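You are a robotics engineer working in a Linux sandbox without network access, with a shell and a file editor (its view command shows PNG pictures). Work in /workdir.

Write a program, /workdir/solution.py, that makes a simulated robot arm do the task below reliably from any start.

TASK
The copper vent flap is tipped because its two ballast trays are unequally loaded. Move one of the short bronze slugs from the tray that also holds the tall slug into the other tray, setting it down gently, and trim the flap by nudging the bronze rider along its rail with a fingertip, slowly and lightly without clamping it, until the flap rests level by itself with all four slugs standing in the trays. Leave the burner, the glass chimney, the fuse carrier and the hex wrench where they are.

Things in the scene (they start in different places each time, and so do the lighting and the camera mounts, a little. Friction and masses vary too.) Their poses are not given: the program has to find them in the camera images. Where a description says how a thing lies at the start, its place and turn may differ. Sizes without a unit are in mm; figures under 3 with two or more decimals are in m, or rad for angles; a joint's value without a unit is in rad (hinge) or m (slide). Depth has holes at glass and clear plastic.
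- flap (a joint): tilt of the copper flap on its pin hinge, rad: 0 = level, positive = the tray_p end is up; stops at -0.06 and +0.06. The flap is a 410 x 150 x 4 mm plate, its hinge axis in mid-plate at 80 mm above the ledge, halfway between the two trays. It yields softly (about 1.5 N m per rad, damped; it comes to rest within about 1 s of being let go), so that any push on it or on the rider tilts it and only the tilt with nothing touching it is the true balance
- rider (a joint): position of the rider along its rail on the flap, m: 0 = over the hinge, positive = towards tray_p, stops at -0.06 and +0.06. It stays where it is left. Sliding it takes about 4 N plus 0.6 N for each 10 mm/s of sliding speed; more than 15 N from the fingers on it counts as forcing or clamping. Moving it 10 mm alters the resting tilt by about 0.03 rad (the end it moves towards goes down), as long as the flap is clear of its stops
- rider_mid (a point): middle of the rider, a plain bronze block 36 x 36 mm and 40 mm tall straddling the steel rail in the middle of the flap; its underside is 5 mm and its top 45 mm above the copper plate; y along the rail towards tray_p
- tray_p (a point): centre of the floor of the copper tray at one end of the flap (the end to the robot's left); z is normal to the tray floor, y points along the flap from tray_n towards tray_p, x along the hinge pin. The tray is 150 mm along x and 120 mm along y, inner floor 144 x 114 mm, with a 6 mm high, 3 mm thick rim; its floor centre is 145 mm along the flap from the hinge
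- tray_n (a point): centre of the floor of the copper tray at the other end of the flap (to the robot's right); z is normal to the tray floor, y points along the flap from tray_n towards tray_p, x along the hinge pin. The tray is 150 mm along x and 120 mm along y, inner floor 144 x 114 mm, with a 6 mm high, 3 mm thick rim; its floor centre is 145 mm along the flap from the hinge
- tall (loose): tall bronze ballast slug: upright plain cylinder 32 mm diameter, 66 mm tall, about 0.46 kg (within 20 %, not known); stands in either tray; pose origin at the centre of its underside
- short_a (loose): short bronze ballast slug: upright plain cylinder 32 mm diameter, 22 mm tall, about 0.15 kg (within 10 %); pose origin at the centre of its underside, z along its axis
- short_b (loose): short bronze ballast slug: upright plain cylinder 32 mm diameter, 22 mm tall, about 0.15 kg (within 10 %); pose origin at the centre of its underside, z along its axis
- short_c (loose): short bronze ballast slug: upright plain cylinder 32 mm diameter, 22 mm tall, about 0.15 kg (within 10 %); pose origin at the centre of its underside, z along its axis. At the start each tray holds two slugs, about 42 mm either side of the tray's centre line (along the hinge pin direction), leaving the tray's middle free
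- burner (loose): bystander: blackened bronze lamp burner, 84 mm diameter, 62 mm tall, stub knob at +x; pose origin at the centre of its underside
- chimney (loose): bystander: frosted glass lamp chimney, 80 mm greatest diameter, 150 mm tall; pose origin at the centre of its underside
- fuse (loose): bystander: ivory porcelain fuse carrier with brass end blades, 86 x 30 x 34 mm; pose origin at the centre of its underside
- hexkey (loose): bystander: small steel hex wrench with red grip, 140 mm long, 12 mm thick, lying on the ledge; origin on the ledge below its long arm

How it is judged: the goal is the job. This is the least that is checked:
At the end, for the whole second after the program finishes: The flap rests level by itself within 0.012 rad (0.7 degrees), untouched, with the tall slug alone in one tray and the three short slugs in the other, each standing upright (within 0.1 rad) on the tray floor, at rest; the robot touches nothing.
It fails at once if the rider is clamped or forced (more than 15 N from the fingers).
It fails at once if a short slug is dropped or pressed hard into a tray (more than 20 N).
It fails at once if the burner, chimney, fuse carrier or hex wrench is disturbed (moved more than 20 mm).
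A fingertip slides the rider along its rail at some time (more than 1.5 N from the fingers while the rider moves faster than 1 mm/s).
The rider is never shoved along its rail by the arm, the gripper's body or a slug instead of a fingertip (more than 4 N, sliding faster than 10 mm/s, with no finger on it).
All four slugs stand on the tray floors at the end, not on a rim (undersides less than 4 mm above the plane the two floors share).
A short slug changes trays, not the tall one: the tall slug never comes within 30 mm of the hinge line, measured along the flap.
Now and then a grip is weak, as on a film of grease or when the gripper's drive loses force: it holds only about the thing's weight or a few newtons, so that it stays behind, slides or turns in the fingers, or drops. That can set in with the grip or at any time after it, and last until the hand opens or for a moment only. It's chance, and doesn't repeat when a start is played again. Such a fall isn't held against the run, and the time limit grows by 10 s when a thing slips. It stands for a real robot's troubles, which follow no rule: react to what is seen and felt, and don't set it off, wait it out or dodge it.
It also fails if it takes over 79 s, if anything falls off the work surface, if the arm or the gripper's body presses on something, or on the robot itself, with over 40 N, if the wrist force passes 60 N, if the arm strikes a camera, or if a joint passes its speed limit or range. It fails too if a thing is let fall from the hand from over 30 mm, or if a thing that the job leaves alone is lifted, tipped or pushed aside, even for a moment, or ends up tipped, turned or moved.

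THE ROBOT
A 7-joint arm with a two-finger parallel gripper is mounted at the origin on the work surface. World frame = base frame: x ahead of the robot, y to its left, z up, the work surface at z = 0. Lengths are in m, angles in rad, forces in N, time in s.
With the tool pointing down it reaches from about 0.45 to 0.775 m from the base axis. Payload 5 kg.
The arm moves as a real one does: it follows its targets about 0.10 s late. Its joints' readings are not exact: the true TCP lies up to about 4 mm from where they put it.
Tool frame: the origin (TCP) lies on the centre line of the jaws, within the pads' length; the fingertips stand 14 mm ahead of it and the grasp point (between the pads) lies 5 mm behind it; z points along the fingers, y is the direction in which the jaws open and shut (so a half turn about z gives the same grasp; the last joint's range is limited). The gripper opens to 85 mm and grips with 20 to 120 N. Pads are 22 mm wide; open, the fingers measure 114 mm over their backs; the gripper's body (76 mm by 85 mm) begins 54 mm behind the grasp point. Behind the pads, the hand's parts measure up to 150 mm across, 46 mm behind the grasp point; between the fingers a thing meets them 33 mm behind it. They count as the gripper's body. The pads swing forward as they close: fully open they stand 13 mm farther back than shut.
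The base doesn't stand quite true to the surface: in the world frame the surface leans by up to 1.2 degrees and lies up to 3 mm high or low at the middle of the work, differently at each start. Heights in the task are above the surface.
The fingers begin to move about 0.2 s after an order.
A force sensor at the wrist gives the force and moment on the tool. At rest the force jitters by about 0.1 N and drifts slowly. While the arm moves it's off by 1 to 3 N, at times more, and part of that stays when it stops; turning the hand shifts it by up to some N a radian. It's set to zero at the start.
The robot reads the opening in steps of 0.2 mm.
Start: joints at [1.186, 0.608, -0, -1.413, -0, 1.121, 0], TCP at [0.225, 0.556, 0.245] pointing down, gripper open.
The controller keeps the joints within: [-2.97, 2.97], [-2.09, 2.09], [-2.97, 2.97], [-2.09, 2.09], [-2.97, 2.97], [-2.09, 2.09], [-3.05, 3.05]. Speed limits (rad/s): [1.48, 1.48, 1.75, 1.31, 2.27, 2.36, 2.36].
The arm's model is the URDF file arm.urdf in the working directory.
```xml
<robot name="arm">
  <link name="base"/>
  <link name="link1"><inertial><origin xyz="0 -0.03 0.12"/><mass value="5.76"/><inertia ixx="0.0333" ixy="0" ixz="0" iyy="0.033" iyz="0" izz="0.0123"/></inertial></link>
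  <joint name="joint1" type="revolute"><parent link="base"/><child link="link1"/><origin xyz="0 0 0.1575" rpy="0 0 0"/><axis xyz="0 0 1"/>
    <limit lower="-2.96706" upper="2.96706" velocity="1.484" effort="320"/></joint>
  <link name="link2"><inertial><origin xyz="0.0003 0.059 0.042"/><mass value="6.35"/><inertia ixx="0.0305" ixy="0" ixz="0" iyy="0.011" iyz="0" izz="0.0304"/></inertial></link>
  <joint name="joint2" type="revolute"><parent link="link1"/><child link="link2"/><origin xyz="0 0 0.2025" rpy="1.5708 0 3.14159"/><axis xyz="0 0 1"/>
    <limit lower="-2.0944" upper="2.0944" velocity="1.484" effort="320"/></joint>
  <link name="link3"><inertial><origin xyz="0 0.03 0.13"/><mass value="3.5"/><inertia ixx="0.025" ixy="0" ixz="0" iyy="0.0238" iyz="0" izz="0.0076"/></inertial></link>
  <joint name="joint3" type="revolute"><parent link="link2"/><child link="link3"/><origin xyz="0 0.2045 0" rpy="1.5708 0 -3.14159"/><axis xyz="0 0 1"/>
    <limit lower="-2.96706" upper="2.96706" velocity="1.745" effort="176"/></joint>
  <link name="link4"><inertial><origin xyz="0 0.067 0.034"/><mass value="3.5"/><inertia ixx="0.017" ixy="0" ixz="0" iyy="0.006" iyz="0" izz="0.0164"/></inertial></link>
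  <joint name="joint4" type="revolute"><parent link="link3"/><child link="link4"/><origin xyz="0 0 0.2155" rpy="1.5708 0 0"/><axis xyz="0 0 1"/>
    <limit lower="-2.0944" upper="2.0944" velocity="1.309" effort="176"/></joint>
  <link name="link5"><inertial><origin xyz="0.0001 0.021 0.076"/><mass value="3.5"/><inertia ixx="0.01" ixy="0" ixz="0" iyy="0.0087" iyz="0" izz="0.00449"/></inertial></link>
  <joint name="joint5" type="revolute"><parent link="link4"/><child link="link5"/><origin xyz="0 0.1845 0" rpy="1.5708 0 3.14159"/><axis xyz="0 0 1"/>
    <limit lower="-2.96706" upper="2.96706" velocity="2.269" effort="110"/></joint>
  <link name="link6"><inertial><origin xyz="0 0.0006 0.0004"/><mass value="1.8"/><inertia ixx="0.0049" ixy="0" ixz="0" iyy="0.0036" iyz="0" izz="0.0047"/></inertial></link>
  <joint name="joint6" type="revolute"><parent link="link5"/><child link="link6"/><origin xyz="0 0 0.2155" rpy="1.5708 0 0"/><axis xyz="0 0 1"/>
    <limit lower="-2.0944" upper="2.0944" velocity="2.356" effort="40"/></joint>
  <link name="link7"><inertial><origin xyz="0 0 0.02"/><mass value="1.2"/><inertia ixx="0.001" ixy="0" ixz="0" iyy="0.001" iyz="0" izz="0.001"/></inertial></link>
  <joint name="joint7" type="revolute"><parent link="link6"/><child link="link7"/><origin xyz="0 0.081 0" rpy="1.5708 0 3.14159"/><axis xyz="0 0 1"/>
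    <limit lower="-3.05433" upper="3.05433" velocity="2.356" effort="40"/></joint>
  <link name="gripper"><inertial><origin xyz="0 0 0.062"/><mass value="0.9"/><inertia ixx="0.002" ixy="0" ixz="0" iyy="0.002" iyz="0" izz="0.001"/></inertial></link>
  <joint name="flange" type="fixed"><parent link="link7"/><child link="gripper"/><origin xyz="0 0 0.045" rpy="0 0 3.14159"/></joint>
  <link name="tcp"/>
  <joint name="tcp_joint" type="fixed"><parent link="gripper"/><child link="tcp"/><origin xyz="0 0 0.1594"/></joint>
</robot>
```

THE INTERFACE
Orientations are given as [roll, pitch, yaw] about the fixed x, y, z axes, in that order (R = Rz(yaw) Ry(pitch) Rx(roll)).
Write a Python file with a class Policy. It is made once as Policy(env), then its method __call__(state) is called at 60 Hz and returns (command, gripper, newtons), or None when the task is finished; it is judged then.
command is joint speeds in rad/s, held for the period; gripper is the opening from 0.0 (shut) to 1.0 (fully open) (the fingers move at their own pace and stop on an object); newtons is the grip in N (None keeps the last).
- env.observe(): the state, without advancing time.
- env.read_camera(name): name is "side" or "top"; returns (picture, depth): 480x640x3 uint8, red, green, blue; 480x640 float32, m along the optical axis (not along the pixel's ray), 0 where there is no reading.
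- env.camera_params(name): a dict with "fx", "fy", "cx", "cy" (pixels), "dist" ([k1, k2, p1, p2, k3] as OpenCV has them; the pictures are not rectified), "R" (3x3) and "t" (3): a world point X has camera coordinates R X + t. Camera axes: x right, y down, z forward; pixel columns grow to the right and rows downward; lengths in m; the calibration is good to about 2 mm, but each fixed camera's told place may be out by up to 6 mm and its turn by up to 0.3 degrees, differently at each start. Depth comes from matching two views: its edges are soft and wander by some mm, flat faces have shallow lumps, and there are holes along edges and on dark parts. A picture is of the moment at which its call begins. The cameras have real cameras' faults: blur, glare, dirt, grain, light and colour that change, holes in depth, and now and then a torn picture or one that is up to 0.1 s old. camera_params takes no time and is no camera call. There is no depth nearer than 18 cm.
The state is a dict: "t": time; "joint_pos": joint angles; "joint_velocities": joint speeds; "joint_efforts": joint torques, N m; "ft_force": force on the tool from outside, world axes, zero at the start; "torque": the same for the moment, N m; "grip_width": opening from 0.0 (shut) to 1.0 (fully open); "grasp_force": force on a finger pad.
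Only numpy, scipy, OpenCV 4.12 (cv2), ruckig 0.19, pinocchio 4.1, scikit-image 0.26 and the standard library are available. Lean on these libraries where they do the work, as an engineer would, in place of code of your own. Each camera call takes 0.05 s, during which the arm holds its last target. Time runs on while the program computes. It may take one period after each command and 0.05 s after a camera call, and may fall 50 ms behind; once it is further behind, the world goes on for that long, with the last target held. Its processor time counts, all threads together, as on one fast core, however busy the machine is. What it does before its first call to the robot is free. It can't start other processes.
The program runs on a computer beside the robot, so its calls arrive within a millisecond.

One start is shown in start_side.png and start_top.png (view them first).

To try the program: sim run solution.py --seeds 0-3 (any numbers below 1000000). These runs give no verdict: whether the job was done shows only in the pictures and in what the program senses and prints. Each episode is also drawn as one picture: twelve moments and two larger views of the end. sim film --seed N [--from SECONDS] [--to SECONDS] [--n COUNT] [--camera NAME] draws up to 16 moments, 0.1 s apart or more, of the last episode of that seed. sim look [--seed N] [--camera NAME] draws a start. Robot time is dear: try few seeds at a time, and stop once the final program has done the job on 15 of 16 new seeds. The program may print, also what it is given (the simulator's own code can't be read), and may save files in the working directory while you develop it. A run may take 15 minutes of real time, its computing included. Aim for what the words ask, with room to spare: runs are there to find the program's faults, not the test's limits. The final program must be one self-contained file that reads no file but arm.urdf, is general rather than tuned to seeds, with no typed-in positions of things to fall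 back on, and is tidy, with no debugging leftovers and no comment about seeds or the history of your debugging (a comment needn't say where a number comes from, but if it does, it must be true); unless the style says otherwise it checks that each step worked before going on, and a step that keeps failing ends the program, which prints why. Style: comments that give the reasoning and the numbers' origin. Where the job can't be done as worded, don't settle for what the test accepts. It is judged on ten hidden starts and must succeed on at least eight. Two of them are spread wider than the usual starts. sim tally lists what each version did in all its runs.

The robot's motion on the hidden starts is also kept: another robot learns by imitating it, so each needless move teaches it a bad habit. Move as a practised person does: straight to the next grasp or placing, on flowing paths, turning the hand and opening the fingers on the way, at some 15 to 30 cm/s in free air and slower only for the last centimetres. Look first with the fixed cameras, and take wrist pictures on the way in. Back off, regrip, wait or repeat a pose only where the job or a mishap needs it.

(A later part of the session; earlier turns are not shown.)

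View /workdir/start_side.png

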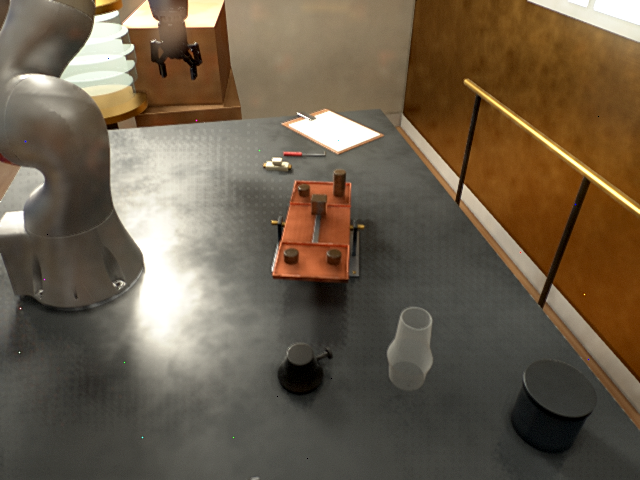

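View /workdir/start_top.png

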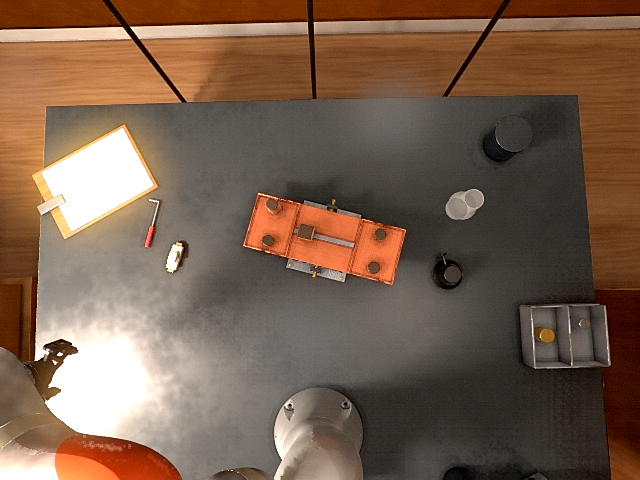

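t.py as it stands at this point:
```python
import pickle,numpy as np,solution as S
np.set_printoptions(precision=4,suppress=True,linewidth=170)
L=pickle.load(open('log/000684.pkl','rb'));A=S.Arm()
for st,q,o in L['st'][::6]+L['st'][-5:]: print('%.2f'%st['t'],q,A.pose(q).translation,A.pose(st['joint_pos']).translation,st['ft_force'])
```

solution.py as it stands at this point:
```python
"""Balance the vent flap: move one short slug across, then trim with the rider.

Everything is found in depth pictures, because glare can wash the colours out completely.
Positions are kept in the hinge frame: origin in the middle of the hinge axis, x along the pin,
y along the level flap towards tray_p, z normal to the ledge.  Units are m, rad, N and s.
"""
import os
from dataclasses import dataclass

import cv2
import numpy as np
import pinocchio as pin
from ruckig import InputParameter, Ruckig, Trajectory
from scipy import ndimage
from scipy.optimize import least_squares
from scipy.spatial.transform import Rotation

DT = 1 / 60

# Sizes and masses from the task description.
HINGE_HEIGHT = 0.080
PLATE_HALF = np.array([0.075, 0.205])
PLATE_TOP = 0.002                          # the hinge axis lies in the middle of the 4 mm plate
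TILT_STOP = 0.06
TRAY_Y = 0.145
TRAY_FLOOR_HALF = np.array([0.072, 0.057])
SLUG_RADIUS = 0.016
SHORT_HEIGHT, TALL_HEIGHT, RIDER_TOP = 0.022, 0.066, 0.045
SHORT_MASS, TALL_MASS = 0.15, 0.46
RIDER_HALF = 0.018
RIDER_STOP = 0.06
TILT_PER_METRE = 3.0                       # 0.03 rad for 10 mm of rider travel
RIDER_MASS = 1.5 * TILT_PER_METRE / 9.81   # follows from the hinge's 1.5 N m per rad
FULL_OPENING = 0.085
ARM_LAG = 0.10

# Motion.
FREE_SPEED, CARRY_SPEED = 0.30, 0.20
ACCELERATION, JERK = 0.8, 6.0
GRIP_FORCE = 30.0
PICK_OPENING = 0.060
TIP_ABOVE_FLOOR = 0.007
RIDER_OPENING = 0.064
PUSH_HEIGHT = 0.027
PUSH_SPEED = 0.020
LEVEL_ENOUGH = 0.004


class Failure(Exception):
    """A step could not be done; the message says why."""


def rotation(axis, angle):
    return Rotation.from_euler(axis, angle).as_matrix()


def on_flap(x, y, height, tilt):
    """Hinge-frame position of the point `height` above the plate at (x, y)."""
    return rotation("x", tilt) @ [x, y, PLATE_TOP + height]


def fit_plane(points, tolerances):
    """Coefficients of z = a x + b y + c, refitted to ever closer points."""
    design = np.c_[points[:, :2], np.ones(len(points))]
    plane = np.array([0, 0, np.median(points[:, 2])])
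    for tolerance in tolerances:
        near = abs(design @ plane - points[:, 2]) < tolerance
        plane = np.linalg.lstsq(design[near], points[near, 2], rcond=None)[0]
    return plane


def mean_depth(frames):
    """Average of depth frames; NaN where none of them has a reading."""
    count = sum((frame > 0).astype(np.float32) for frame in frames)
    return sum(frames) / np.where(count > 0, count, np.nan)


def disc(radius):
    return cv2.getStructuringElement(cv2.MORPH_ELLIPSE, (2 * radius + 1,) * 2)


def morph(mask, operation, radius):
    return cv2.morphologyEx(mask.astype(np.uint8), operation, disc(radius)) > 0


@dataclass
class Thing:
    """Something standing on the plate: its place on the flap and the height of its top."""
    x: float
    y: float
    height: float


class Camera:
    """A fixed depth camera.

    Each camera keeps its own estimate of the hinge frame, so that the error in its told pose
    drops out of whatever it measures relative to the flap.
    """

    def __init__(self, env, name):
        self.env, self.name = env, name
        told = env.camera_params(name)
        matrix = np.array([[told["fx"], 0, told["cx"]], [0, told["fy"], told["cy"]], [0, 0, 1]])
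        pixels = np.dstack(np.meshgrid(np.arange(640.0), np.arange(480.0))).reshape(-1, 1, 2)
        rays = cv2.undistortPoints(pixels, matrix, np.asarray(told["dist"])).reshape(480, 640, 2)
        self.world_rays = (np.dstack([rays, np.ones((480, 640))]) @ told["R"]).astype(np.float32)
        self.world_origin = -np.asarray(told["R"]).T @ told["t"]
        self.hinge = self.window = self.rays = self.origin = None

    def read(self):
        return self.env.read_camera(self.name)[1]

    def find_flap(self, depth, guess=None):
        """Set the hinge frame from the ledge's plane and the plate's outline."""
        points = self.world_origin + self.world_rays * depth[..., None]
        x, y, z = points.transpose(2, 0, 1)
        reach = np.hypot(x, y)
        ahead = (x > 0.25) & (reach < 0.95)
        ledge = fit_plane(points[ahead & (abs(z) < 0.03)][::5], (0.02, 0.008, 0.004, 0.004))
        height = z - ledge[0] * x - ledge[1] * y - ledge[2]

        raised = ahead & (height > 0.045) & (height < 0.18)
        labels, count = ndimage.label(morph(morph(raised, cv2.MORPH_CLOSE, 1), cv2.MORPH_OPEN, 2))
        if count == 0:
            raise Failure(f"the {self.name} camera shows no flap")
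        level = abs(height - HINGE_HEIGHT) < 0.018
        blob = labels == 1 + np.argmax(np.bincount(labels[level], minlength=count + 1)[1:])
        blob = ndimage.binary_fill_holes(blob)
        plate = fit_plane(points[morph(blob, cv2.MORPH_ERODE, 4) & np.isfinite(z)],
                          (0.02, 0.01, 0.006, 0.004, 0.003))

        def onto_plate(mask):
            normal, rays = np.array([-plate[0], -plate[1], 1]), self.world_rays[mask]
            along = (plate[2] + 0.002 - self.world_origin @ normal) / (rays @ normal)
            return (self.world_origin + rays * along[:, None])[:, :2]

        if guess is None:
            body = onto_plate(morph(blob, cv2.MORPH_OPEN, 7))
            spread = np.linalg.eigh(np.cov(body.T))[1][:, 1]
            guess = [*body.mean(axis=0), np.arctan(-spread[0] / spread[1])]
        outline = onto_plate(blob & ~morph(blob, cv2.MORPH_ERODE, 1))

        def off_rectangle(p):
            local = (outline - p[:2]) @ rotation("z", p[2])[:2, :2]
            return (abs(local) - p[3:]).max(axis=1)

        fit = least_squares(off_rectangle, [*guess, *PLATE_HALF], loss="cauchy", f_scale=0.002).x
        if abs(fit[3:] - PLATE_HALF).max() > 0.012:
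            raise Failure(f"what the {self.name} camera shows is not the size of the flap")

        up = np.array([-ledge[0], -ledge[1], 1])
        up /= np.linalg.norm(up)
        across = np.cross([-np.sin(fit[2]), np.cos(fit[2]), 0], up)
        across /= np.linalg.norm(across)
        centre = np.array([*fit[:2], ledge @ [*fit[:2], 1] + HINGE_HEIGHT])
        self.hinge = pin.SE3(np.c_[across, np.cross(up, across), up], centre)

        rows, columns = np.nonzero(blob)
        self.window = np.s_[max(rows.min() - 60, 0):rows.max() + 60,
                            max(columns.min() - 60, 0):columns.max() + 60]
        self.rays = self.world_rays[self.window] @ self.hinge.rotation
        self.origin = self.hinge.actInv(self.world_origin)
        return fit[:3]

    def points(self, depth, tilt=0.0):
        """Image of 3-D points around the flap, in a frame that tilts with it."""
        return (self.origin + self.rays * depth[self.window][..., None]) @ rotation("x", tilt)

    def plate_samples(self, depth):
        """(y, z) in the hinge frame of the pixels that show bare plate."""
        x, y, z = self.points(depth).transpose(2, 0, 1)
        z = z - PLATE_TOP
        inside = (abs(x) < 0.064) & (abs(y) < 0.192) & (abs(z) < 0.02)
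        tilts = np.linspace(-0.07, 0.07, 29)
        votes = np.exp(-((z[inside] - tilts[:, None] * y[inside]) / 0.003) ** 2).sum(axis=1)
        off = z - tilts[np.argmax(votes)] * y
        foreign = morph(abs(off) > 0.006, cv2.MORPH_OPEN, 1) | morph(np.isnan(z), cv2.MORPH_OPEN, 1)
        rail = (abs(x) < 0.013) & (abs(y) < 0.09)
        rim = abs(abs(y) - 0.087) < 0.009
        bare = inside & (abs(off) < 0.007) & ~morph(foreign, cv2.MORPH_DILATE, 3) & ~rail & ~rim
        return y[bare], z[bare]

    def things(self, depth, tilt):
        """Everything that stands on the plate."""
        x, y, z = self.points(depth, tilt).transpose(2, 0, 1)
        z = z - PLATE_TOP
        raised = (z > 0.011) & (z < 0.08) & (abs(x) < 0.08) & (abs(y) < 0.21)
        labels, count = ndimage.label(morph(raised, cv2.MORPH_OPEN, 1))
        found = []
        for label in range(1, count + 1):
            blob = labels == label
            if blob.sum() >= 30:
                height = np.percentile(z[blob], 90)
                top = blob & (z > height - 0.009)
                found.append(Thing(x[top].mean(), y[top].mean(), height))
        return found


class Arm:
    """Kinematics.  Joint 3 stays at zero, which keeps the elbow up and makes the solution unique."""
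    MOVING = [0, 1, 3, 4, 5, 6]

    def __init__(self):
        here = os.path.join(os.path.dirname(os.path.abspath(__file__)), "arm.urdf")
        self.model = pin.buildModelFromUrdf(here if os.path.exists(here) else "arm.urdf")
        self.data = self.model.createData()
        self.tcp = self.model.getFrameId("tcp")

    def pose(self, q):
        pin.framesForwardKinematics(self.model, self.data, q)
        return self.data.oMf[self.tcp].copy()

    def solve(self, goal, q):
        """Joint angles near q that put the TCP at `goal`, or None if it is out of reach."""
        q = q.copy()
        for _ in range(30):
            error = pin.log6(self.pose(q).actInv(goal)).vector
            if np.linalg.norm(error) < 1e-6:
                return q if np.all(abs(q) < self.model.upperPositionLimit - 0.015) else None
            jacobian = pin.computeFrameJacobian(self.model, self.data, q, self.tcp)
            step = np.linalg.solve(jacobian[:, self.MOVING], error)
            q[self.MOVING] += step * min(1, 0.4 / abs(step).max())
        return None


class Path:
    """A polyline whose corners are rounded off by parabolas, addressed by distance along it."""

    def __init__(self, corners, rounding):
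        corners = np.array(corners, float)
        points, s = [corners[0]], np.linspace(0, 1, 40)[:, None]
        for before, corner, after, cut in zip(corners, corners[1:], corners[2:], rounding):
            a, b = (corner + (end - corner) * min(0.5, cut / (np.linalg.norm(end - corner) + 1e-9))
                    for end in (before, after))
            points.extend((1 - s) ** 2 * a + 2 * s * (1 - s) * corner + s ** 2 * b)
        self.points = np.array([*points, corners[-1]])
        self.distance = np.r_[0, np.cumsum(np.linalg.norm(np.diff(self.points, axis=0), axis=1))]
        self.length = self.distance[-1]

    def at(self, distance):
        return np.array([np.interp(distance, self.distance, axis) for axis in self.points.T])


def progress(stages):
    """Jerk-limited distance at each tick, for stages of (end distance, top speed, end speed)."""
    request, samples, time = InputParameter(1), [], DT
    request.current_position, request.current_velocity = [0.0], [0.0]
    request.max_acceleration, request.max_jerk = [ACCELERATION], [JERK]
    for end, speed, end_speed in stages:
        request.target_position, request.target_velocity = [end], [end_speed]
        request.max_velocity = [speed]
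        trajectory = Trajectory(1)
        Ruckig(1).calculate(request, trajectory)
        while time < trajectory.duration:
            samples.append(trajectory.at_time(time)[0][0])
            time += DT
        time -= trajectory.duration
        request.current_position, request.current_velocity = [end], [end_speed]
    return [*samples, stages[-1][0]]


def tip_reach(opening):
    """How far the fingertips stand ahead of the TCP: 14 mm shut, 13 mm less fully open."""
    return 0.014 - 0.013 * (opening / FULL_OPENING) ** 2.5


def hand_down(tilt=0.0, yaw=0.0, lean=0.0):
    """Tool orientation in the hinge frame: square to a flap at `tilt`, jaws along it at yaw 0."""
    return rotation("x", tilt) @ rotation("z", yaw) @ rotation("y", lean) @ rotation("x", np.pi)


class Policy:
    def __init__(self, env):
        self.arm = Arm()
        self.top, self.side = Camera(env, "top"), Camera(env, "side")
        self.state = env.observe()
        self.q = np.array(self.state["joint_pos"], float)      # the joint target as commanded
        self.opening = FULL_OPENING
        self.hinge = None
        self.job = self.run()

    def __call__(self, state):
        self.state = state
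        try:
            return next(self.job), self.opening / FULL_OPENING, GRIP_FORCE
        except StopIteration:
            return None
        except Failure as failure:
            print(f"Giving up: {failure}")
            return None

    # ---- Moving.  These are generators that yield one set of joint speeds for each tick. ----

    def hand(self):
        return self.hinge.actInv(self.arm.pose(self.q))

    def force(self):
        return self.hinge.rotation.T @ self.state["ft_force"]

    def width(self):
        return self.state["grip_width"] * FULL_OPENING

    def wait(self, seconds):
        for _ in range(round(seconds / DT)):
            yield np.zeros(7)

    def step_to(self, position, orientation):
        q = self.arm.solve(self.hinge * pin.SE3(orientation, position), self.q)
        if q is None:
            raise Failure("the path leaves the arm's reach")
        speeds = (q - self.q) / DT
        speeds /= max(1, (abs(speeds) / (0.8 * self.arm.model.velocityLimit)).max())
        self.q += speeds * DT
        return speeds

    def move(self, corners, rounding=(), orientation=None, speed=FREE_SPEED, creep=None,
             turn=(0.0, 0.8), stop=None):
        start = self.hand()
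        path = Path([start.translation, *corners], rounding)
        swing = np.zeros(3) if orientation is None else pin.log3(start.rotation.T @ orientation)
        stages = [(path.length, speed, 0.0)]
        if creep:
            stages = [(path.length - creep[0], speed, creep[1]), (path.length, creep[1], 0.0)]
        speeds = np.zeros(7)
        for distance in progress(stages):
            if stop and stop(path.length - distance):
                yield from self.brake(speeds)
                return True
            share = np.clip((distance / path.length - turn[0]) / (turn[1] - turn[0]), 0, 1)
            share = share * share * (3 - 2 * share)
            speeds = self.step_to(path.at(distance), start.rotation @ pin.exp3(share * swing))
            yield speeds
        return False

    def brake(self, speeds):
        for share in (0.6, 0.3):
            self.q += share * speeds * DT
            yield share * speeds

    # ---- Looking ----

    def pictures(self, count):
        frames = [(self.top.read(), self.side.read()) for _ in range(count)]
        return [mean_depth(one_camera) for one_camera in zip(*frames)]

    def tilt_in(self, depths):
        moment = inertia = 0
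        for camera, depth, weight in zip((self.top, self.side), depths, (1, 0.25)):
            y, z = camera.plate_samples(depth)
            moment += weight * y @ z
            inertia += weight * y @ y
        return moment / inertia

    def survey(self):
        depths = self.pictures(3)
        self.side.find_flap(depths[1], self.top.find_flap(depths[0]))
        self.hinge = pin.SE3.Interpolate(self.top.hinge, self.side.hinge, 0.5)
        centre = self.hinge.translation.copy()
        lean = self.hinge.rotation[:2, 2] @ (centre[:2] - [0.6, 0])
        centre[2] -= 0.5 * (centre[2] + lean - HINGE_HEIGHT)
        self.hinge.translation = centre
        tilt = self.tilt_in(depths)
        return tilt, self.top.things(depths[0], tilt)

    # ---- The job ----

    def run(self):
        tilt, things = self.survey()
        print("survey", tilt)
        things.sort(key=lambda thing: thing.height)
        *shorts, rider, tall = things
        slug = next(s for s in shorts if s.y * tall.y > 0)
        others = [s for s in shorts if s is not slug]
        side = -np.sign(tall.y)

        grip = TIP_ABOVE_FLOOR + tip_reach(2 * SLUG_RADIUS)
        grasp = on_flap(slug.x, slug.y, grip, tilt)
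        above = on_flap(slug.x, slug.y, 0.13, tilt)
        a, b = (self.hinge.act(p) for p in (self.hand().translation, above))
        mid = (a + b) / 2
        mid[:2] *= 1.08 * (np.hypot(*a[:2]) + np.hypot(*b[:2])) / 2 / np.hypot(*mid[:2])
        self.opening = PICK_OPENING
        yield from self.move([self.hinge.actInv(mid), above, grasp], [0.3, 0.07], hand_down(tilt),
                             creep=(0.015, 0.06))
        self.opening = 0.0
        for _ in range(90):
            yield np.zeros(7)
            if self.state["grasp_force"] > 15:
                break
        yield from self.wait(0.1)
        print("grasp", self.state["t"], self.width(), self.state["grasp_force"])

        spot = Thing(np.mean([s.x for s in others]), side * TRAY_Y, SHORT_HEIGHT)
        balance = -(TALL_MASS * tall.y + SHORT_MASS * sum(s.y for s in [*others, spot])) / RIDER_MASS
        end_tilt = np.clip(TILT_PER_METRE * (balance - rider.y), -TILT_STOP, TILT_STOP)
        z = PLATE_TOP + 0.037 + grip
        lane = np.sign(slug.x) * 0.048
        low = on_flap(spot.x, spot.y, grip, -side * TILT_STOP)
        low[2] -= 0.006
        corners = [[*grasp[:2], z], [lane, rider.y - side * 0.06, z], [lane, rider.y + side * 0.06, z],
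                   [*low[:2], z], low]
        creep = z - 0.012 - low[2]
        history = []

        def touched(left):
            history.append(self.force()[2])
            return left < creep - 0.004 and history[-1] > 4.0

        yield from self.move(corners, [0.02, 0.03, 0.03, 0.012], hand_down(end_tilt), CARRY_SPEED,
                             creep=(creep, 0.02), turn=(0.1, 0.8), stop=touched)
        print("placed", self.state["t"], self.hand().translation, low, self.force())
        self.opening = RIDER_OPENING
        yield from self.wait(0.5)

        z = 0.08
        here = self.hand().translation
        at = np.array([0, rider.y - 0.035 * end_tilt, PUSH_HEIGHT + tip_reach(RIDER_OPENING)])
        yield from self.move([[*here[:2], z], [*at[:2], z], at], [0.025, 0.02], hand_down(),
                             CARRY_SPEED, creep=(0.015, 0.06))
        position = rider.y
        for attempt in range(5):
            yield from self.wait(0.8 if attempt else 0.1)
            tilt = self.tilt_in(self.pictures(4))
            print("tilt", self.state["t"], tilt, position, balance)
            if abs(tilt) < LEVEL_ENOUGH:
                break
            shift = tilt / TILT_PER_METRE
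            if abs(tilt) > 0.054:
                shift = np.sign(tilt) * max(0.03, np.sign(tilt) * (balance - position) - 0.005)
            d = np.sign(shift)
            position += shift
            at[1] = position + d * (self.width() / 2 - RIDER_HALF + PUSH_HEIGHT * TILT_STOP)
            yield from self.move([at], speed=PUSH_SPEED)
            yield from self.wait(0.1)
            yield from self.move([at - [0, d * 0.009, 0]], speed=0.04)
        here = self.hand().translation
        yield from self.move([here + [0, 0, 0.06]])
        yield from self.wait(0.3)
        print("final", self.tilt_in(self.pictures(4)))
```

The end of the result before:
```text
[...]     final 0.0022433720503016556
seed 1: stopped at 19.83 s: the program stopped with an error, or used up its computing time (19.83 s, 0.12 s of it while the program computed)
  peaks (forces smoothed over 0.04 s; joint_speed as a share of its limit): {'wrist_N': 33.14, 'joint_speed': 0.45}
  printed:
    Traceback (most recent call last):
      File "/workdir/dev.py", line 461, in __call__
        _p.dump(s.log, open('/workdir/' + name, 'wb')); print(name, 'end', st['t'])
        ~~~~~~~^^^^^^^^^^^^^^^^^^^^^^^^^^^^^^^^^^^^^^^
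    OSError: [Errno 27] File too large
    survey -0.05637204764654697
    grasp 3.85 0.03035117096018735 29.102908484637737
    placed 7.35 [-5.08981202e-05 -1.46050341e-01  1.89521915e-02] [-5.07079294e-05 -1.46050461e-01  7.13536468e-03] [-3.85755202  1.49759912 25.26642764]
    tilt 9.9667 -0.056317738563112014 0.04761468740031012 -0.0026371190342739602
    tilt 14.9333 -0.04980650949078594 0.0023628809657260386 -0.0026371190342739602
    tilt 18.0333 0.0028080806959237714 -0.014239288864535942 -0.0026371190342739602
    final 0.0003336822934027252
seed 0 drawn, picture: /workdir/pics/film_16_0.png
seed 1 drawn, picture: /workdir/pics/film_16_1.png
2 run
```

```bash
cd /workdir; ls -la log; cat > devtail.py <<'E'

import pickle as _p
_Base = Policy
class _Env:
    def __init__(s, env, log): s.e, s.log = env, log
    def __getattr__(s, k): return getattr(s.e, k)
    def read_camera(s, n):
        t = s.e.observe()['t']; r = s.e.read_camera(n); s.log['cam'].append((t, n, r[0], r[1])); return r
class Policy(_Base):
    def __init__(s, env):
        s.log = {'cam': [], 'st': [], 'par': {n: env.camera_params(n) for n in ('top', 'side')}}
        super().__init__(_Env(env, s.log))
    def __call__(s, st):
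        try: r = super().__call__(st)
        except Exception:
            import traceback; print(traceback.format_exc()); r = None
        s.log['st'].append((st, s.q.copy(), s.opening))
        if r is None:
            s.log['hinge'] = s.hinge.homogeneous if s.hinge is not None else None
            name = 'log/%06d' % int(abs(s.log['par']['top']['t'][0]) * 1e6)
            cam = s.log.pop('cam')
            s.log['cam'] = [(t, n) for t, n, _, _ in cam]
            _p.dump(s.log, open('/workdir/' + name + '.pkl', 'wb')); print(name, 'end', st['t'])
            for i, (t, n, im, z) in enumerate(cam):
                np.save('/workdir/%s_%02d.npy' % (name, i), (np.clip(z, 0, 3) * 2e4).astype('u2'))
                cv2.imwrite('/workdir/%s_%02d.jpg' % (name, i), im[..., ::-1])
        return r
E
sim film --seed 0 --from 6.5 --to 9.5 --n 12; sim film --seed 1 --from 6 --to 8.5 --n 12; df -h . | tail -1
```

View /workdir/pics/film_16_0.png

```text
total 131080
drwxr-xr-x 2 agent agent     4096 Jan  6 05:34 .
drwxr-xr-x 5 agent agent     4096 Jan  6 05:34 ..
-rw-r--r-- 1 agent agent 67108864 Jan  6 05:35 000684.pkl
-rw-r--r-- 1 agent agent 67108864 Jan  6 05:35 022746.pkl
picture: /workdir/pics/part_0_0.png
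picture: /workdir/pics/part_1_1.png
/dev/vda        252G  2.5G   79G   3% /
```

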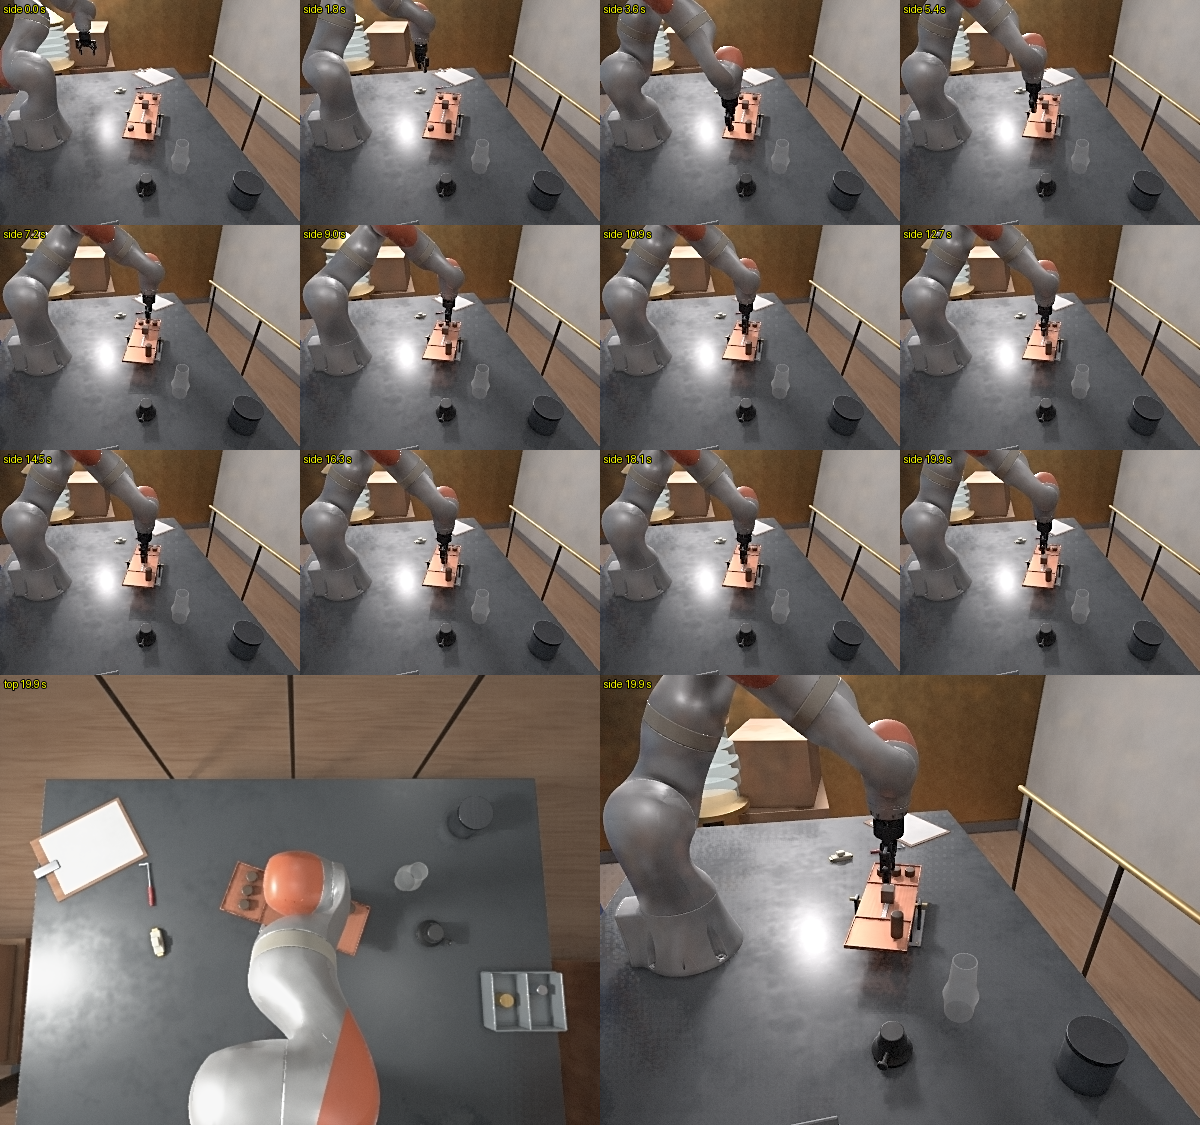

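```bash
cd /workdir; rm log/*; sed -i 's/creep=(creep, 0.02), turn/creep=(creep, 0.01), turn/' solution.py; cat solution.py devtail.py > dev.py; sim run dev.py --seeds 0-1
cat > plot.py <<'E'
import pickle,numpy as np,solution as S,sys,cv2,pinocchio as pin
def load(n):
    L=pickle.load(open(f'log/{n}.pkl','rb'));A=S.Arm();H=pin.SE3(L['hinge'])
    R=np.array([[st['t'],*H.actInv(A.pose(q).translation)*1e3,*H.actInv(A.pose(st['joint_pos']).translation)*1e3,*H.rotation.T@st['ft_force'],st['grip_width']*85,st['grasp_force'],*H.rotation.T@st['torque']] for st,q,o in L['st']])
    return L,R
if __name__=='__main__':
    import matplotlib;matplotlib.use('Agg');import matplotlib.pyplot as P
E
python3 -c "import matplotlib"
cat > pl.py <<'E'
from plot import *
names=sys.argv[1].split(',');t0,t1=(float(a) for a in sys.argv[2:4]);W=1800
rows=[]
for n in names:
    L,R=load(n);R=R[(R[:,0]>=t0)&(R[:,0]<=t1)]
    for cols,lo,hi,step,lab in(((4,5,6),-160,160,40,'xyz'),((7,8,9),-8,12,2,'F'),((10,11),0,90,10,'w,gf')):
        Hh=300 if lab=='F' else 150
        im=np.full((Hh,W,3),255,'u1');X=lambda t:(t-t0)/(t1-t0)*W;Y=lambda v:Hh-(v-lo)/(hi-lo)*Hh
        for v in np.arange(lo,hi,step): cv2.line(im,(0,int(Y(v))),(W,int(Y(v))),(0,0,0) if v==0 else (220,)*3);cv2.putText(im,str(v),(0,int(Y(v))),0,.35,(0,0,0))
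        for t in range(int(t0),int(t1)+1): cv2.line(im,(int(X(t)),0),(int(X(t)),Hh),(220,)*3);cv2.putText(im,str(t),(int(X(t)),10),0,.4,(0,0,0))
        for c,col in zip(cols,((0,0,255),(0,160,0),(255,0,0))): cv2.polylines(im,[np.c_[X(R[:,0]),Y(R[:,c])].astype('i4')],0,col,1,cv2.LINE_AA)
        rows.append(im)
cv2.imwrite('z.png',np.vstack(rows))
E
python3 pl.py 022746,000684 2 22
```

View /workdir/z.png

```text
seed 0: ran (22.46 s, 0.21 s of it while the program computed)
  peaks (forces smoothed over 0.04 s; joint_speed as a share of its limit): {'wrist_N': 24.79, 'joint_speed': 0.5}
  printed:
    survey 0.05895737339650344
    grasp 4.575 0.030508430913348948 28.934549284167588
    placed 9.6417 [0.0012271  0.14605043 0.01783034] [0.00122716 0.14605046 0.00713536] [-1.8168024  -1.62498124 15.34563358]
    tilt 11.7583 -0.061822422306857056 0.04684422144534996 0.0018240359410116693
    tilt 16.475 -0.03105805610732226 0.0068240359410116636 0.0018240359410116693
    tilt 19.2583 0.002716070696307769 -0.0035286494280957568 0.0018240359410116693
    final 0.0011805405055701718
    log/022746 end 20.6583
seed 1: ran (23.32 s, 0.07 s of it while the program computed)
  peaks (forces smoothed over 0.04 s; joint_speed as a share of its limit): {'wrist_N': 19.48, 'joint_speed': 0.45}
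  printed:
    survey -0.056299184966394605
    grasp 3.7333 0.03035117096018735 29.119921470992267
    placed 9.6167 [-0.00113728 -0.14605043  0.00908623] [-0.00113723 -0.14605046  0.00713536] [-1.39456883e+00  4.23196258e-04  1.42387876e+01]
    tilt 12.2667 -0.05631754752034221 0.04498061094648759 -0.0020805482637345695
    tilt 17.0833 -0.047942129842195966 0.002919451736265427 -0.0020805482637345695
    tilt 20.15 0.0011470765565006463 -0.013061258211133228 -0.0020805482637345695
    final -0.001397361163356768
    log/000684 end 21.55
seed 0 drawn, picture: /workdir/pics/film_18_0.png
seed 1 drawn, picture: /workdir/pics/film_18_1.png
2 run
Traceback (most recent call last):
  File "<string>", line 1, in <module>
    import matplotlib
ModuleNotFoundError: No module named 'matplotlib'
```

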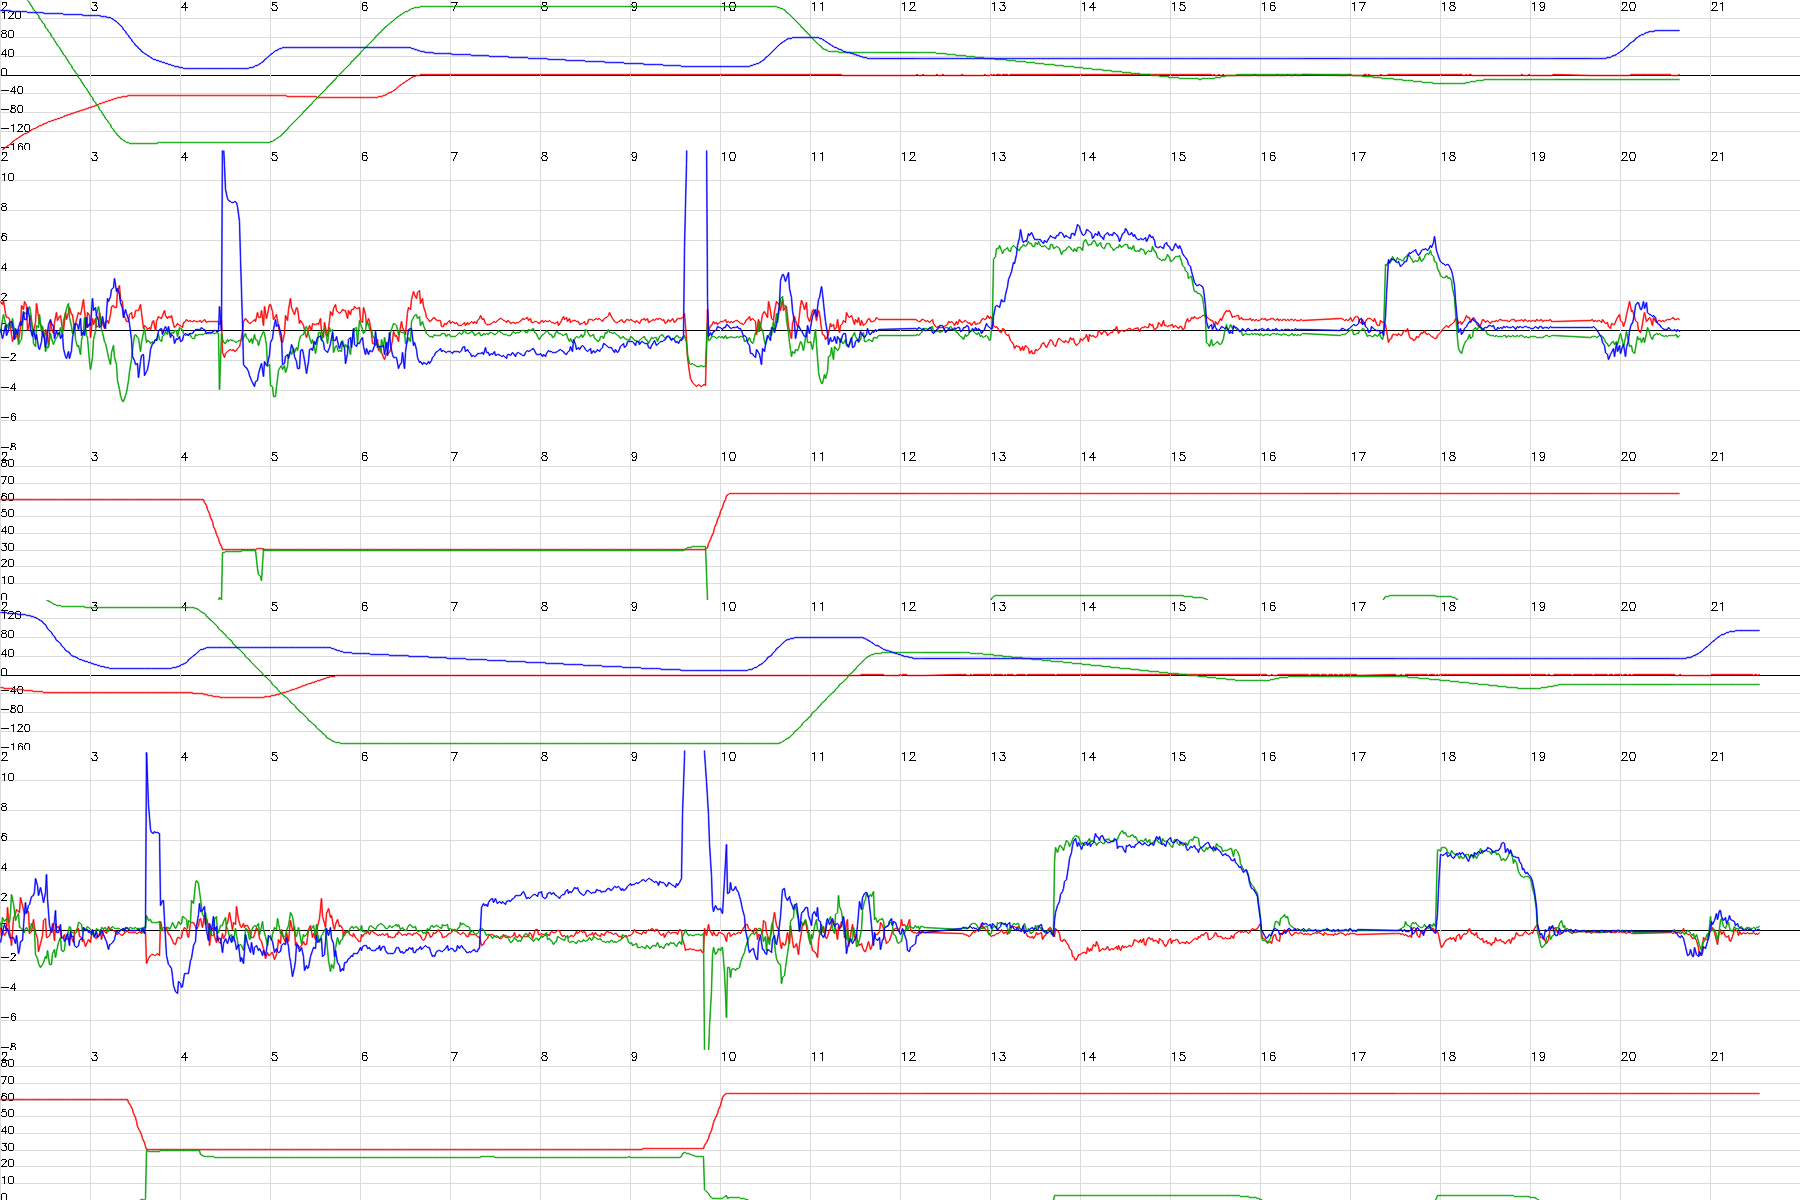

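```bash
cd /workdir; cat > t.py <<'E'
from plot import *
np.set_printoptions(precision=2,suppress=True,linewidth=170)
for n,ws in(('022746',((4.35,5.0),(9.5,9.9))),('000684',((3.55,3.85),(4.15,4.3),(7.25,7.4),(9.5,10.2)))):
    L,R=load(n)
    for a,b in ws: print(n);print(R[(R[:,0]>a)&(R[:,0]<b)][:,[0,2,3,5,6,7,8,9,10,11,12,13]])
E
python3 t.py
```

```text
022746
[[   4.36 -144.02   13.41 -144.03   13.4     0.57   -0.17   -0.14   46.86    0.     -0.08   -0.03]
 [   4.38 -144.02   13.41 -144.06   13.39    0.57   -0.21   -0.05   44.35    0.     -0.09   -0.02]
 [   4.39 -144.02   13.41 -144.02   13.4     0.56   -0.26   -0.03   41.99    0.     -0.09   -0.03]
 [   4.41 -144.02   13.41 -144.01   13.4     0.59   -0.15   -0.07   39.47    0.     -0.08   -0.02]
 [   4.42 -144.02   13.41 -144.03   13.39    0.54   -0.23   -0.08   36.96    0.     -0.09   -0.02]
 [   4.44 -144.02   13.41 -144.05   13.4     0.35   -3.97    1.56   34.44    1.4    -0.78   -0.  ]
 [   4.46 -144.02   13.41 -144.05   13.42    0.62   -0.24   -0.01   31.92    0.44    0.02   -0.03]
 [   4.47 -144.02   13.41 -144.04   13.44   -1.5    -0.61   13.8    30.51   28.63   -0.06    0.59]
 [   4.49 -144.02   13.41 -144.03   13.5    -1.81   -0.91   10.99   30.51   28.69   -0.14    0.5 ]
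 [   4.51 -144.02   13.41 -144.03   13.51   -1.54   -0.87    9.39   30.51   28.89   -0.06    0.46]
 [   4.53 -144.02   13.41 -144.04   13.52   -1.43   -0.64    8.76   30.51   28.92   -0.09    0.42]
 [   4.54 -144.02   13.41 -144.02   13.53   -1.39   -0.76    8.62   30.51   28.93   -0.07    0.41]
 [   4.56 -144.02   13.41 -144.04   13.54   -1.3    -0.66    8.56   30.51   28.93   -0.09    0.41]
 [   4.58 -144.02   13.41 -144.04   13.54   -1.37   -0.73    8.52   30.51   28.93   -0.09    0.4 ]
 [   4.59 -144.02   13.44 -144.04   13.52   -1.29   -0.69    8.49   30.51   28.94   -0.08    0.4 ]
 [   4.61 -144.02   13.53 -144.04   13.54   -1.41   -0.74    8.57   30.51   28.94   -0.08    0.4 ]
 [   4.62 -144.02   13.7  -144.05   13.52   -1.37   -0.81    8.51   30.51   28.94   -0.09    0.4 ]
 [   4.64 -144.02   13.99 -144.05   13.53   -1.2    -0.75    8.25   30.51   28.96   -0.08    0.4 ]
 [   4.66 -144.02   14.41 -144.05   13.56   -1.12   -0.73    7.2    30.51   29.04   -0.09    0.36]
 [   4.67 -144.02   14.99 -144.05   13.58   -0.87   -0.69    4.74   30.51   29.22   -0.1     0.3 ]
 [   4.69 -144.02   15.78 -144.02   13.64   -0.07   -0.65    0.52   30.35   29.58   -0.13    0.09]
 [   4.71 -144.02   16.78 -144.04   13.73    0.55   -0.47   -2.32   30.35   29.78   -0.12   -0.02]
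 [   4.72 -144.02   18.   -144.04   13.93    0.77   -0.26   -2.48   30.35   29.78   -0.11   -0.03]
 [   4.74 -144.02   19.44 -144.03   14.22    0.67   -0.52   -2.49   30.35   29.79   -0.12   -0.02]
 [   4.76 -144.02   21.11 -144.04   14.67    0.51   -0.65   -2.77   30.35   29.79   -0.11   -0.02]
 [   4.78 -144.02   23.   -144.04   15.26    0.41   -0.8    -3.03   30.35   29.79   -0.12   -0.03]
 [   4.79 -144.02   25.11 -144.04   16.02    0.5    -0.59   -3.38   30.35   29.79   -0.11   -0.03]
 [   4.81 -144.02   27.44 -144.06   16.98    0.59   -0.92   -3.47   30.35   29.79   -0.13   -0.02]
 [   4.83 -144.02   29.99 -144.06   18.11    0.69   -0.32   -3.79   30.35   29.79   -0.12   -0.03]
 [   4.84 -144.02   32.74 -144.06   19.48    0.56   -0.62   -3.46   30.35   29.79   -0.13   -0.03]
 [   4.86 -144.02   35.65 -144.04   21.04    1.14   -0.7    -3.39   30.82   18.9    -0.11   -0.02]
 [   4.88 -144.02   38.7  -144.04   22.83    0.82   -1.05   -2.9    30.98   15.08   -0.12   -0.01]
 [   4.89 -143.9    41.86 -144.03   24.85    0.85   -0.59   -2.42   30.98   13.92   -0.11   -0.01]
 [   4.91 -143.44   45.07 -144.03   27.04    1.33   -0.4    -2.26   30.98   11.7    -0.12   -0.02]
 [   4.92 -142.55   48.25 -144.     29.45    0.33   -0.07   -3.13   30.04   30.86   -0.11    0.01]
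 [   4.94 -141.1    51.24 -143.98   32.03    1.57   -0.24   -2.08   30.04   29.79   -0.14   -0.04]
 [   4.96 -139.04   53.85 -143.86   34.77    0.75   -1.01   -2.36   30.04   29.77   -0.16   -0.03]
 [   4.97 -136.44   55.92 -143.7    37.64    1.01   -2.43   -2.32   30.04   29.77   -0.22   -0.02]
 [   4.99 -133.45   57.38 -143.36   40.58    1.73   -2.31   -1.62   30.04   29.77   -0.27   -0.03]]
022746
[[  9.51 146.05  18.81 146.02  19.88   0.58  -0.43  -0.82  30.04  29.84   0.04  -0.05]
 [  9.53 146.05  18.65 146.01  19.7    0.76  -0.38  -0.78  30.04  29.86   0.02  -0.06]
 [  9.54 146.05  18.48 145.99  19.5    0.77  -0.5   -0.92  30.04  29.86  -0.    -0.03]
 [  9.56 146.05  18.31 146.01  19.37   0.75  -0.49  -0.62  30.04  29.86  -0.01  -0.02]
 [  9.57 146.05  18.15 145.99  19.2    0.75  -0.54  -0.67  30.04  29.86  -0.    -0.01]
 [  9.59 146.05  17.98 145.97  19.02   0.9   -0.56  -0.37  30.04  29.87  -0.01  -0.01]
 [  9.61 146.05  17.88 146.    18.87   1.09  -0.38   5.52  30.04  30.49  -0.12  -0.02]
 [  9.62 146.05  17.83 146.    18.76  -0.58  -0.86  11.07  30.04  30.9   -0.33   0.34]
 [  9.64 146.05  17.83 146.07  18.69  -1.82  -1.62  15.35  30.04  31.25  -0.54   0.63]
 [  9.66 146.05  17.83 146.04  18.62  -2.83  -2.2   19.03  30.04  31.57  -0.7    0.81]
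 [  9.68 146.05  17.83 146.05  18.59  -3.2   -2.29  21.65  30.04  31.79  -0.75   0.87]
 [  9.69 146.05  17.83 146.07  18.55  -3.47  -2.24  23.1   30.04  31.91  -0.81   0.93]
 [  9.71 146.05  17.83 146.09  18.57  -3.58  -2.31  23.69  30.04  31.97  -0.82   0.95]
 [  9.72 146.05  17.83 146.1   18.55  -3.73  -2.36  24.14  30.04  32.    -0.83   0.97]
 [  9.74 146.05  17.83 146.14  18.53  -3.78  -2.42  24.44  30.04  32.02  -0.84   0.98]
 [  9.76 146.05  17.83 146.14  18.55  -3.66  -2.42  24.63  30.04  32.03  -0.84   0.98]
 [  9.78 146.05  17.83 146.14  18.51  -3.73  -2.41  24.59  30.04  32.03  -0.85   0.99]
 [  9.79 146.05  17.83 146.14  18.52  -3.79  -2.35  24.57  30.04  32.03  -0.84   0.98]
 [  9.81 146.05  17.83 146.13  18.53  -3.73  -2.46  24.59  30.04  32.03  -0.85   0.98]
 [  9.82 146.05  17.83 146.17  18.54  -3.62  -2.42  24.51  30.04  32.03  -0.84   0.98]
 [  9.84 146.05  17.83 146.16  18.52  -3.69  -2.45  24.62  30.04  32.03  -0.85   1.  ]
 [  9.86 146.05  17.83 146.17  18.49   1.38   0.51   2.17  31.45   0.37   0.16  -0.08]
 [  9.88 146.05  17.83 146.18  18.34  -0.1   -0.7   -0.42  33.65   0.     0.01   0.01]
 [  9.89 146.05  17.83 146.11  18.17   0.31  -0.61  -0.14  36.01   0.     0.04  -0.03]]
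000684
[[  3.57 144.18  13.78 144.18  13.79  -0.22   0.09  -0.09  39.47   0.02   0.06  -0.02]
 [  3.58 144.18  13.78 144.15  13.82  -0.07  -0.14   0.13  36.96   0.     0.04  -0.03]
 [  3.6  144.18  13.78 144.12  13.81  -0.16   0.21  -0.26  34.44   0.     0.06  -0.02]
 [  3.62 144.18  13.78 144.17  13.79  -0.13   0.14   0.21  31.92   0.81   0.28  -0.03]
 [  3.63 144.18  13.78 144.18  13.84  -2.23   0.95  11.86  30.51  29.46   0.06   0.54]
 [  3.65 144.18  13.78 144.19  13.89  -1.93   0.64   8.4   30.35  28.95   0.05   0.41]
 [  3.67 144.18  13.78 144.18  13.94  -1.69   0.67   6.72  30.35  29.12   0.08   0.32]
 [  3.68 144.18  13.78 144.17  13.97  -1.65   0.51   6.49  30.35  29.11   0.06   0.31]
 [  3.7  144.18  13.78 144.18  13.95  -1.66   0.49   6.45  30.35  29.12   0.07   0.3 ]
 [  3.72 144.18  13.78 144.21  13.95  -1.69   0.5    6.55  30.35  29.12   0.07   0.29]
 [  3.73 144.18  13.78 144.18  13.95  -1.69   0.53   6.51  30.35  29.12   0.07   0.32]
 [  3.75 144.18  13.82 144.17  13.96  -1.56   0.52   6.48  30.35  29.12   0.07   0.31]
 [  3.77 144.18  13.9  144.17  13.96  -1.68   0.57   6.43  30.35  29.12   0.07   0.31]
 [  3.78 144.18  14.07 144.16  13.95   0.55  -0.11   1.61  30.35  29.83  -0.04  -0.09]
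 [  3.8  144.18  14.36 144.16  13.94  -0.06   0.07   1.95  30.35  29.76   0.01  -0.04]
 [  3.82 144.18  14.78 144.16  13.94  -0.07   0.17   2.    30.35  29.76   0.03  -0.01]
 [  3.83 144.18  15.37 144.18  13.93  -0.02   0.12   0.63  30.35  29.63   0.01  -0.05]]
000684
[[  4.17 130.46  58.36 142.9   43.87   0.26   3.13  -0.74  30.35  29.43   0.24  -0.06]
 [  4.18 127.26  58.78 141.89  46.69   0.04   3.33   0.25  30.35  29.44   0.28  -0.05]
 [  4.2  124.02  58.87 140.46  49.33   0.28   3.12   1.05  30.35  29.44   0.28  -0.07]
 [  4.22 120.78  58.87 138.64  51.62   0.71   2.54   1.74  30.35  29.44   0.25  -0.07]
 [  4.23 117.51  58.87 136.44  53.59   0.76   2.11   1.21  30.35  27.12   0.22  -0.07]
 [  4.25 114.23  58.87 133.96  55.14   0.15   1.06   1.3   30.35  26.84   0.19  -0.05]
 [  4.27 110.94  58.87 131.21  56.31   1.05   0.82   1.55  30.51  26.16   0.16  -0.04]
 [  4.28 107.63  58.87 128.31  57.12   0.36   1.17   0.53  30.51  26.1    0.13  -0.02]]
000684
[[   7.27 -146.05   32.24 -146.05   33.25   -0.32   -0.2    -1.3    30.51   25.77    0.07   -0.02]
 [   7.28 -146.05   32.07 -146.04   33.11   -0.28   -0.32   -1.41   30.51   25.77    0.08   -0.02]
 [   7.3  -146.05   31.9  -146.06   32.93   -0.42   -0.23   -1.47   30.51   25.77    0.07   -0.02]
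 [   7.32 -146.05   31.74 -146.04   32.78   -0.48   -0.16   -1.26   30.51   25.77    0.08   -0.01]
 [   7.33 -146.05   31.57 -146.04   32.59   -0.44    0.03   -1.2    30.51   25.77    0.07   -0.02]
 [   7.35 -146.05   31.4  -146.03   32.44   -1.06    0.12    1.49   30.51   25.97    0.05    0.1 ]
 [   7.37 -146.05   31.24 -146.06   32.33   -0.95    0.04    1.77   30.51   26.      0.05    0.07]
 [   7.38 -146.05   31.07 -146.03   32.18   -0.79   -0.11    1.62   30.51   26.01    0.03    0.06]]
000684
[[   9.52 -146.05    9.74 -146.23   11.     -0.19   -1.12    3.09   30.67   25.79   -0.17   -0.03]
 [   9.53 -146.05    9.57 -146.2    10.83   -0.27   -0.94    2.97   30.82   25.79   -0.17   -0.03]
 [   9.55 -146.05    9.4  -146.22   10.68    0.04   -0.8     3.15   30.82   25.79   -0.15   -0.02]
 [   9.57 -146.05    9.24 -146.22   10.5    -0.02   -0.98    3.43   30.82   25.98   -0.18   -0.03]
 [   9.58 -146.05    9.14 -146.22   10.35   -0.6    -0.46    7.7    30.82   27.68   -0.06    0.05]
 [   9.6  -146.05    9.09 -146.23   10.24   -1.01   -0.19   11.59   30.82   28.26    0.07    0.15]
 [   9.62 -146.05    9.09 -146.24   10.17   -1.39    0.     14.24   30.98   28.34    0.14    0.21]
 [   9.63 -146.05    9.09 -146.28   10.12   -1.32   -0.14   16.19   30.98   28.1     0.15    0.22]
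 [   9.65 -146.05    9.09 -146.29   10.06   -1.28   -0.37   17.71   30.98   27.81    0.15    0.23]
 [   9.67 -146.05    9.09 -146.32   10.04   -1.25   -0.33   18.74   30.98   27.45    0.15    0.23]
 [   9.68 -146.05    9.09 -146.35   10.02   -1.32   -0.38   19.27   31.14   27.05    0.15    0.24]
 [   9.7  -146.05    9.09 -146.39   10.02   -1.31   -0.35   19.61   31.14   26.7     0.16    0.23]
 [   9.72 -146.05    9.09 -146.39   10.02   -1.29   -0.39   19.69   31.14   26.42    0.16    0.23]
 [   9.73 -146.05    9.09 -146.37   10.     -1.35   -0.3    19.72   31.14   26.23    0.15    0.24]
 [   9.75 -146.05    9.09 -146.42   10.03   -1.38   -0.31   19.8    31.14   26.1     0.15    0.24]
 [   9.77 -146.05    9.09 -146.44   10.     -1.34   -0.31   19.85   31.14   26.02    0.17    0.24]
 [   9.78 -146.05    9.09 -146.43   10.01   -1.3    -0.38   19.72   31.14   25.93    0.15    0.23]
 [   9.8  -146.05    9.09 -146.42   10.     -1.47   -0.3    19.81   31.14   25.88    0.15    0.24]
 [   9.82 -146.05    9.09 -146.43    9.99   -1.4    -0.26   19.74   31.14   25.86    0.16    0.25]
 [   9.83 -146.05    9.09 -146.43    9.98    0.11   -8.     11.83   32.55    6.2    -2.01    0.05]
 [   9.85 -146.05    9.09 -146.64    9.94   -0.38  -11.04    9.88   34.6     4.88   -2.11   -0.1 ]
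 [   9.87 -146.05    9.09 -146.84    9.89    0.37   -8.38    7.72   36.96    3.8    -1.61   -0.1 ]
 [   9.88 -146.05    9.09 -146.89    9.82    0.02   -6.45    5.77   39.31    2.8    -1.17   -0.09]
 [   9.9  -146.05    9.09 -146.84    9.73   -0.21   -4.07    3.65   41.83    1.78   -0.71   -0.05]
 [   9.92 -146.05    9.09 -146.69    9.59   -0.39   -1.66    1.66   44.35    0.86   -0.3    -0.03]
 [   9.93 -146.05    9.09 -146.56    9.46   -0.11   -1.19    1.26   46.71    0.85   -0.27   -0.02]
 [   9.95 -146.05    9.09 -146.42    9.38   -0.35   -1.64    1.65   49.22    0.99   -0.32   -0.02]
 [   9.97 -146.05    9.09 -146.36    9.3    -0.39   -1.43    1.37   51.74    0.81   -0.26   -0.01]
 [   9.98 -146.05    9.09 -146.26    9.25   -0.19   -1.21    1.34   54.1     0.75   -0.23   -0.01]
 [  10.   -146.05    9.09 -146.24    9.25   -0.17   -1.34    1.45   56.61    0.76   -0.23   -0.01]
 [  10.02 -146.05    9.09 -146.24    9.2    -0.22   -1.19    1.25   58.97    0.69   -0.21   -0.02]
 [  10.03 -146.05    9.09 -146.21    9.21   -0.23   -1.18    1.13   61.49    0.61   -0.17   -0.01]
 [  10.05 -146.05    9.09 -146.23    9.2    -0.36   -2.81    3.38   63.22    2.02   -0.64    0.03]
 [  10.07 -146.05    9.09 -146.29    9.25   -0.79   -5.8     5.68   63.69    2.68   -0.99    0.15]
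 [  10.08 -146.05    9.09 -146.39    9.3    -0.25   -2.52    2.41   63.85    0.99   -0.35    0.01]
 [  10.1  -146.05    9.09 -146.38    9.3    -0.19   -2.5     2.53   64.      1.4    -0.45   -0.02]
 [  10.12 -146.05    9.09 -146.36    9.29   -0.41   -3.14    3.14   64.      1.59   -0.53    0.02]
 [  10.13 -146.05    9.12 -146.38    9.27   -0.39   -2.6     2.67   64.      1.31   -0.44    0.  ]
 [  10.15 -146.05    9.21 -146.39    9.28   -0.25   -2.55    2.65   64.      1.33   -0.44   -0.  ]
 [  10.17 -146.05    9.38 -146.37    9.29   -0.31   -2.71    2.87   64.      1.42   -0.48    0.  ]
 [  10.18 -146.05    9.66 -146.36    9.3    -0.26   -2.56    2.7    64.      1.34   -0.45   -0.02]]
```

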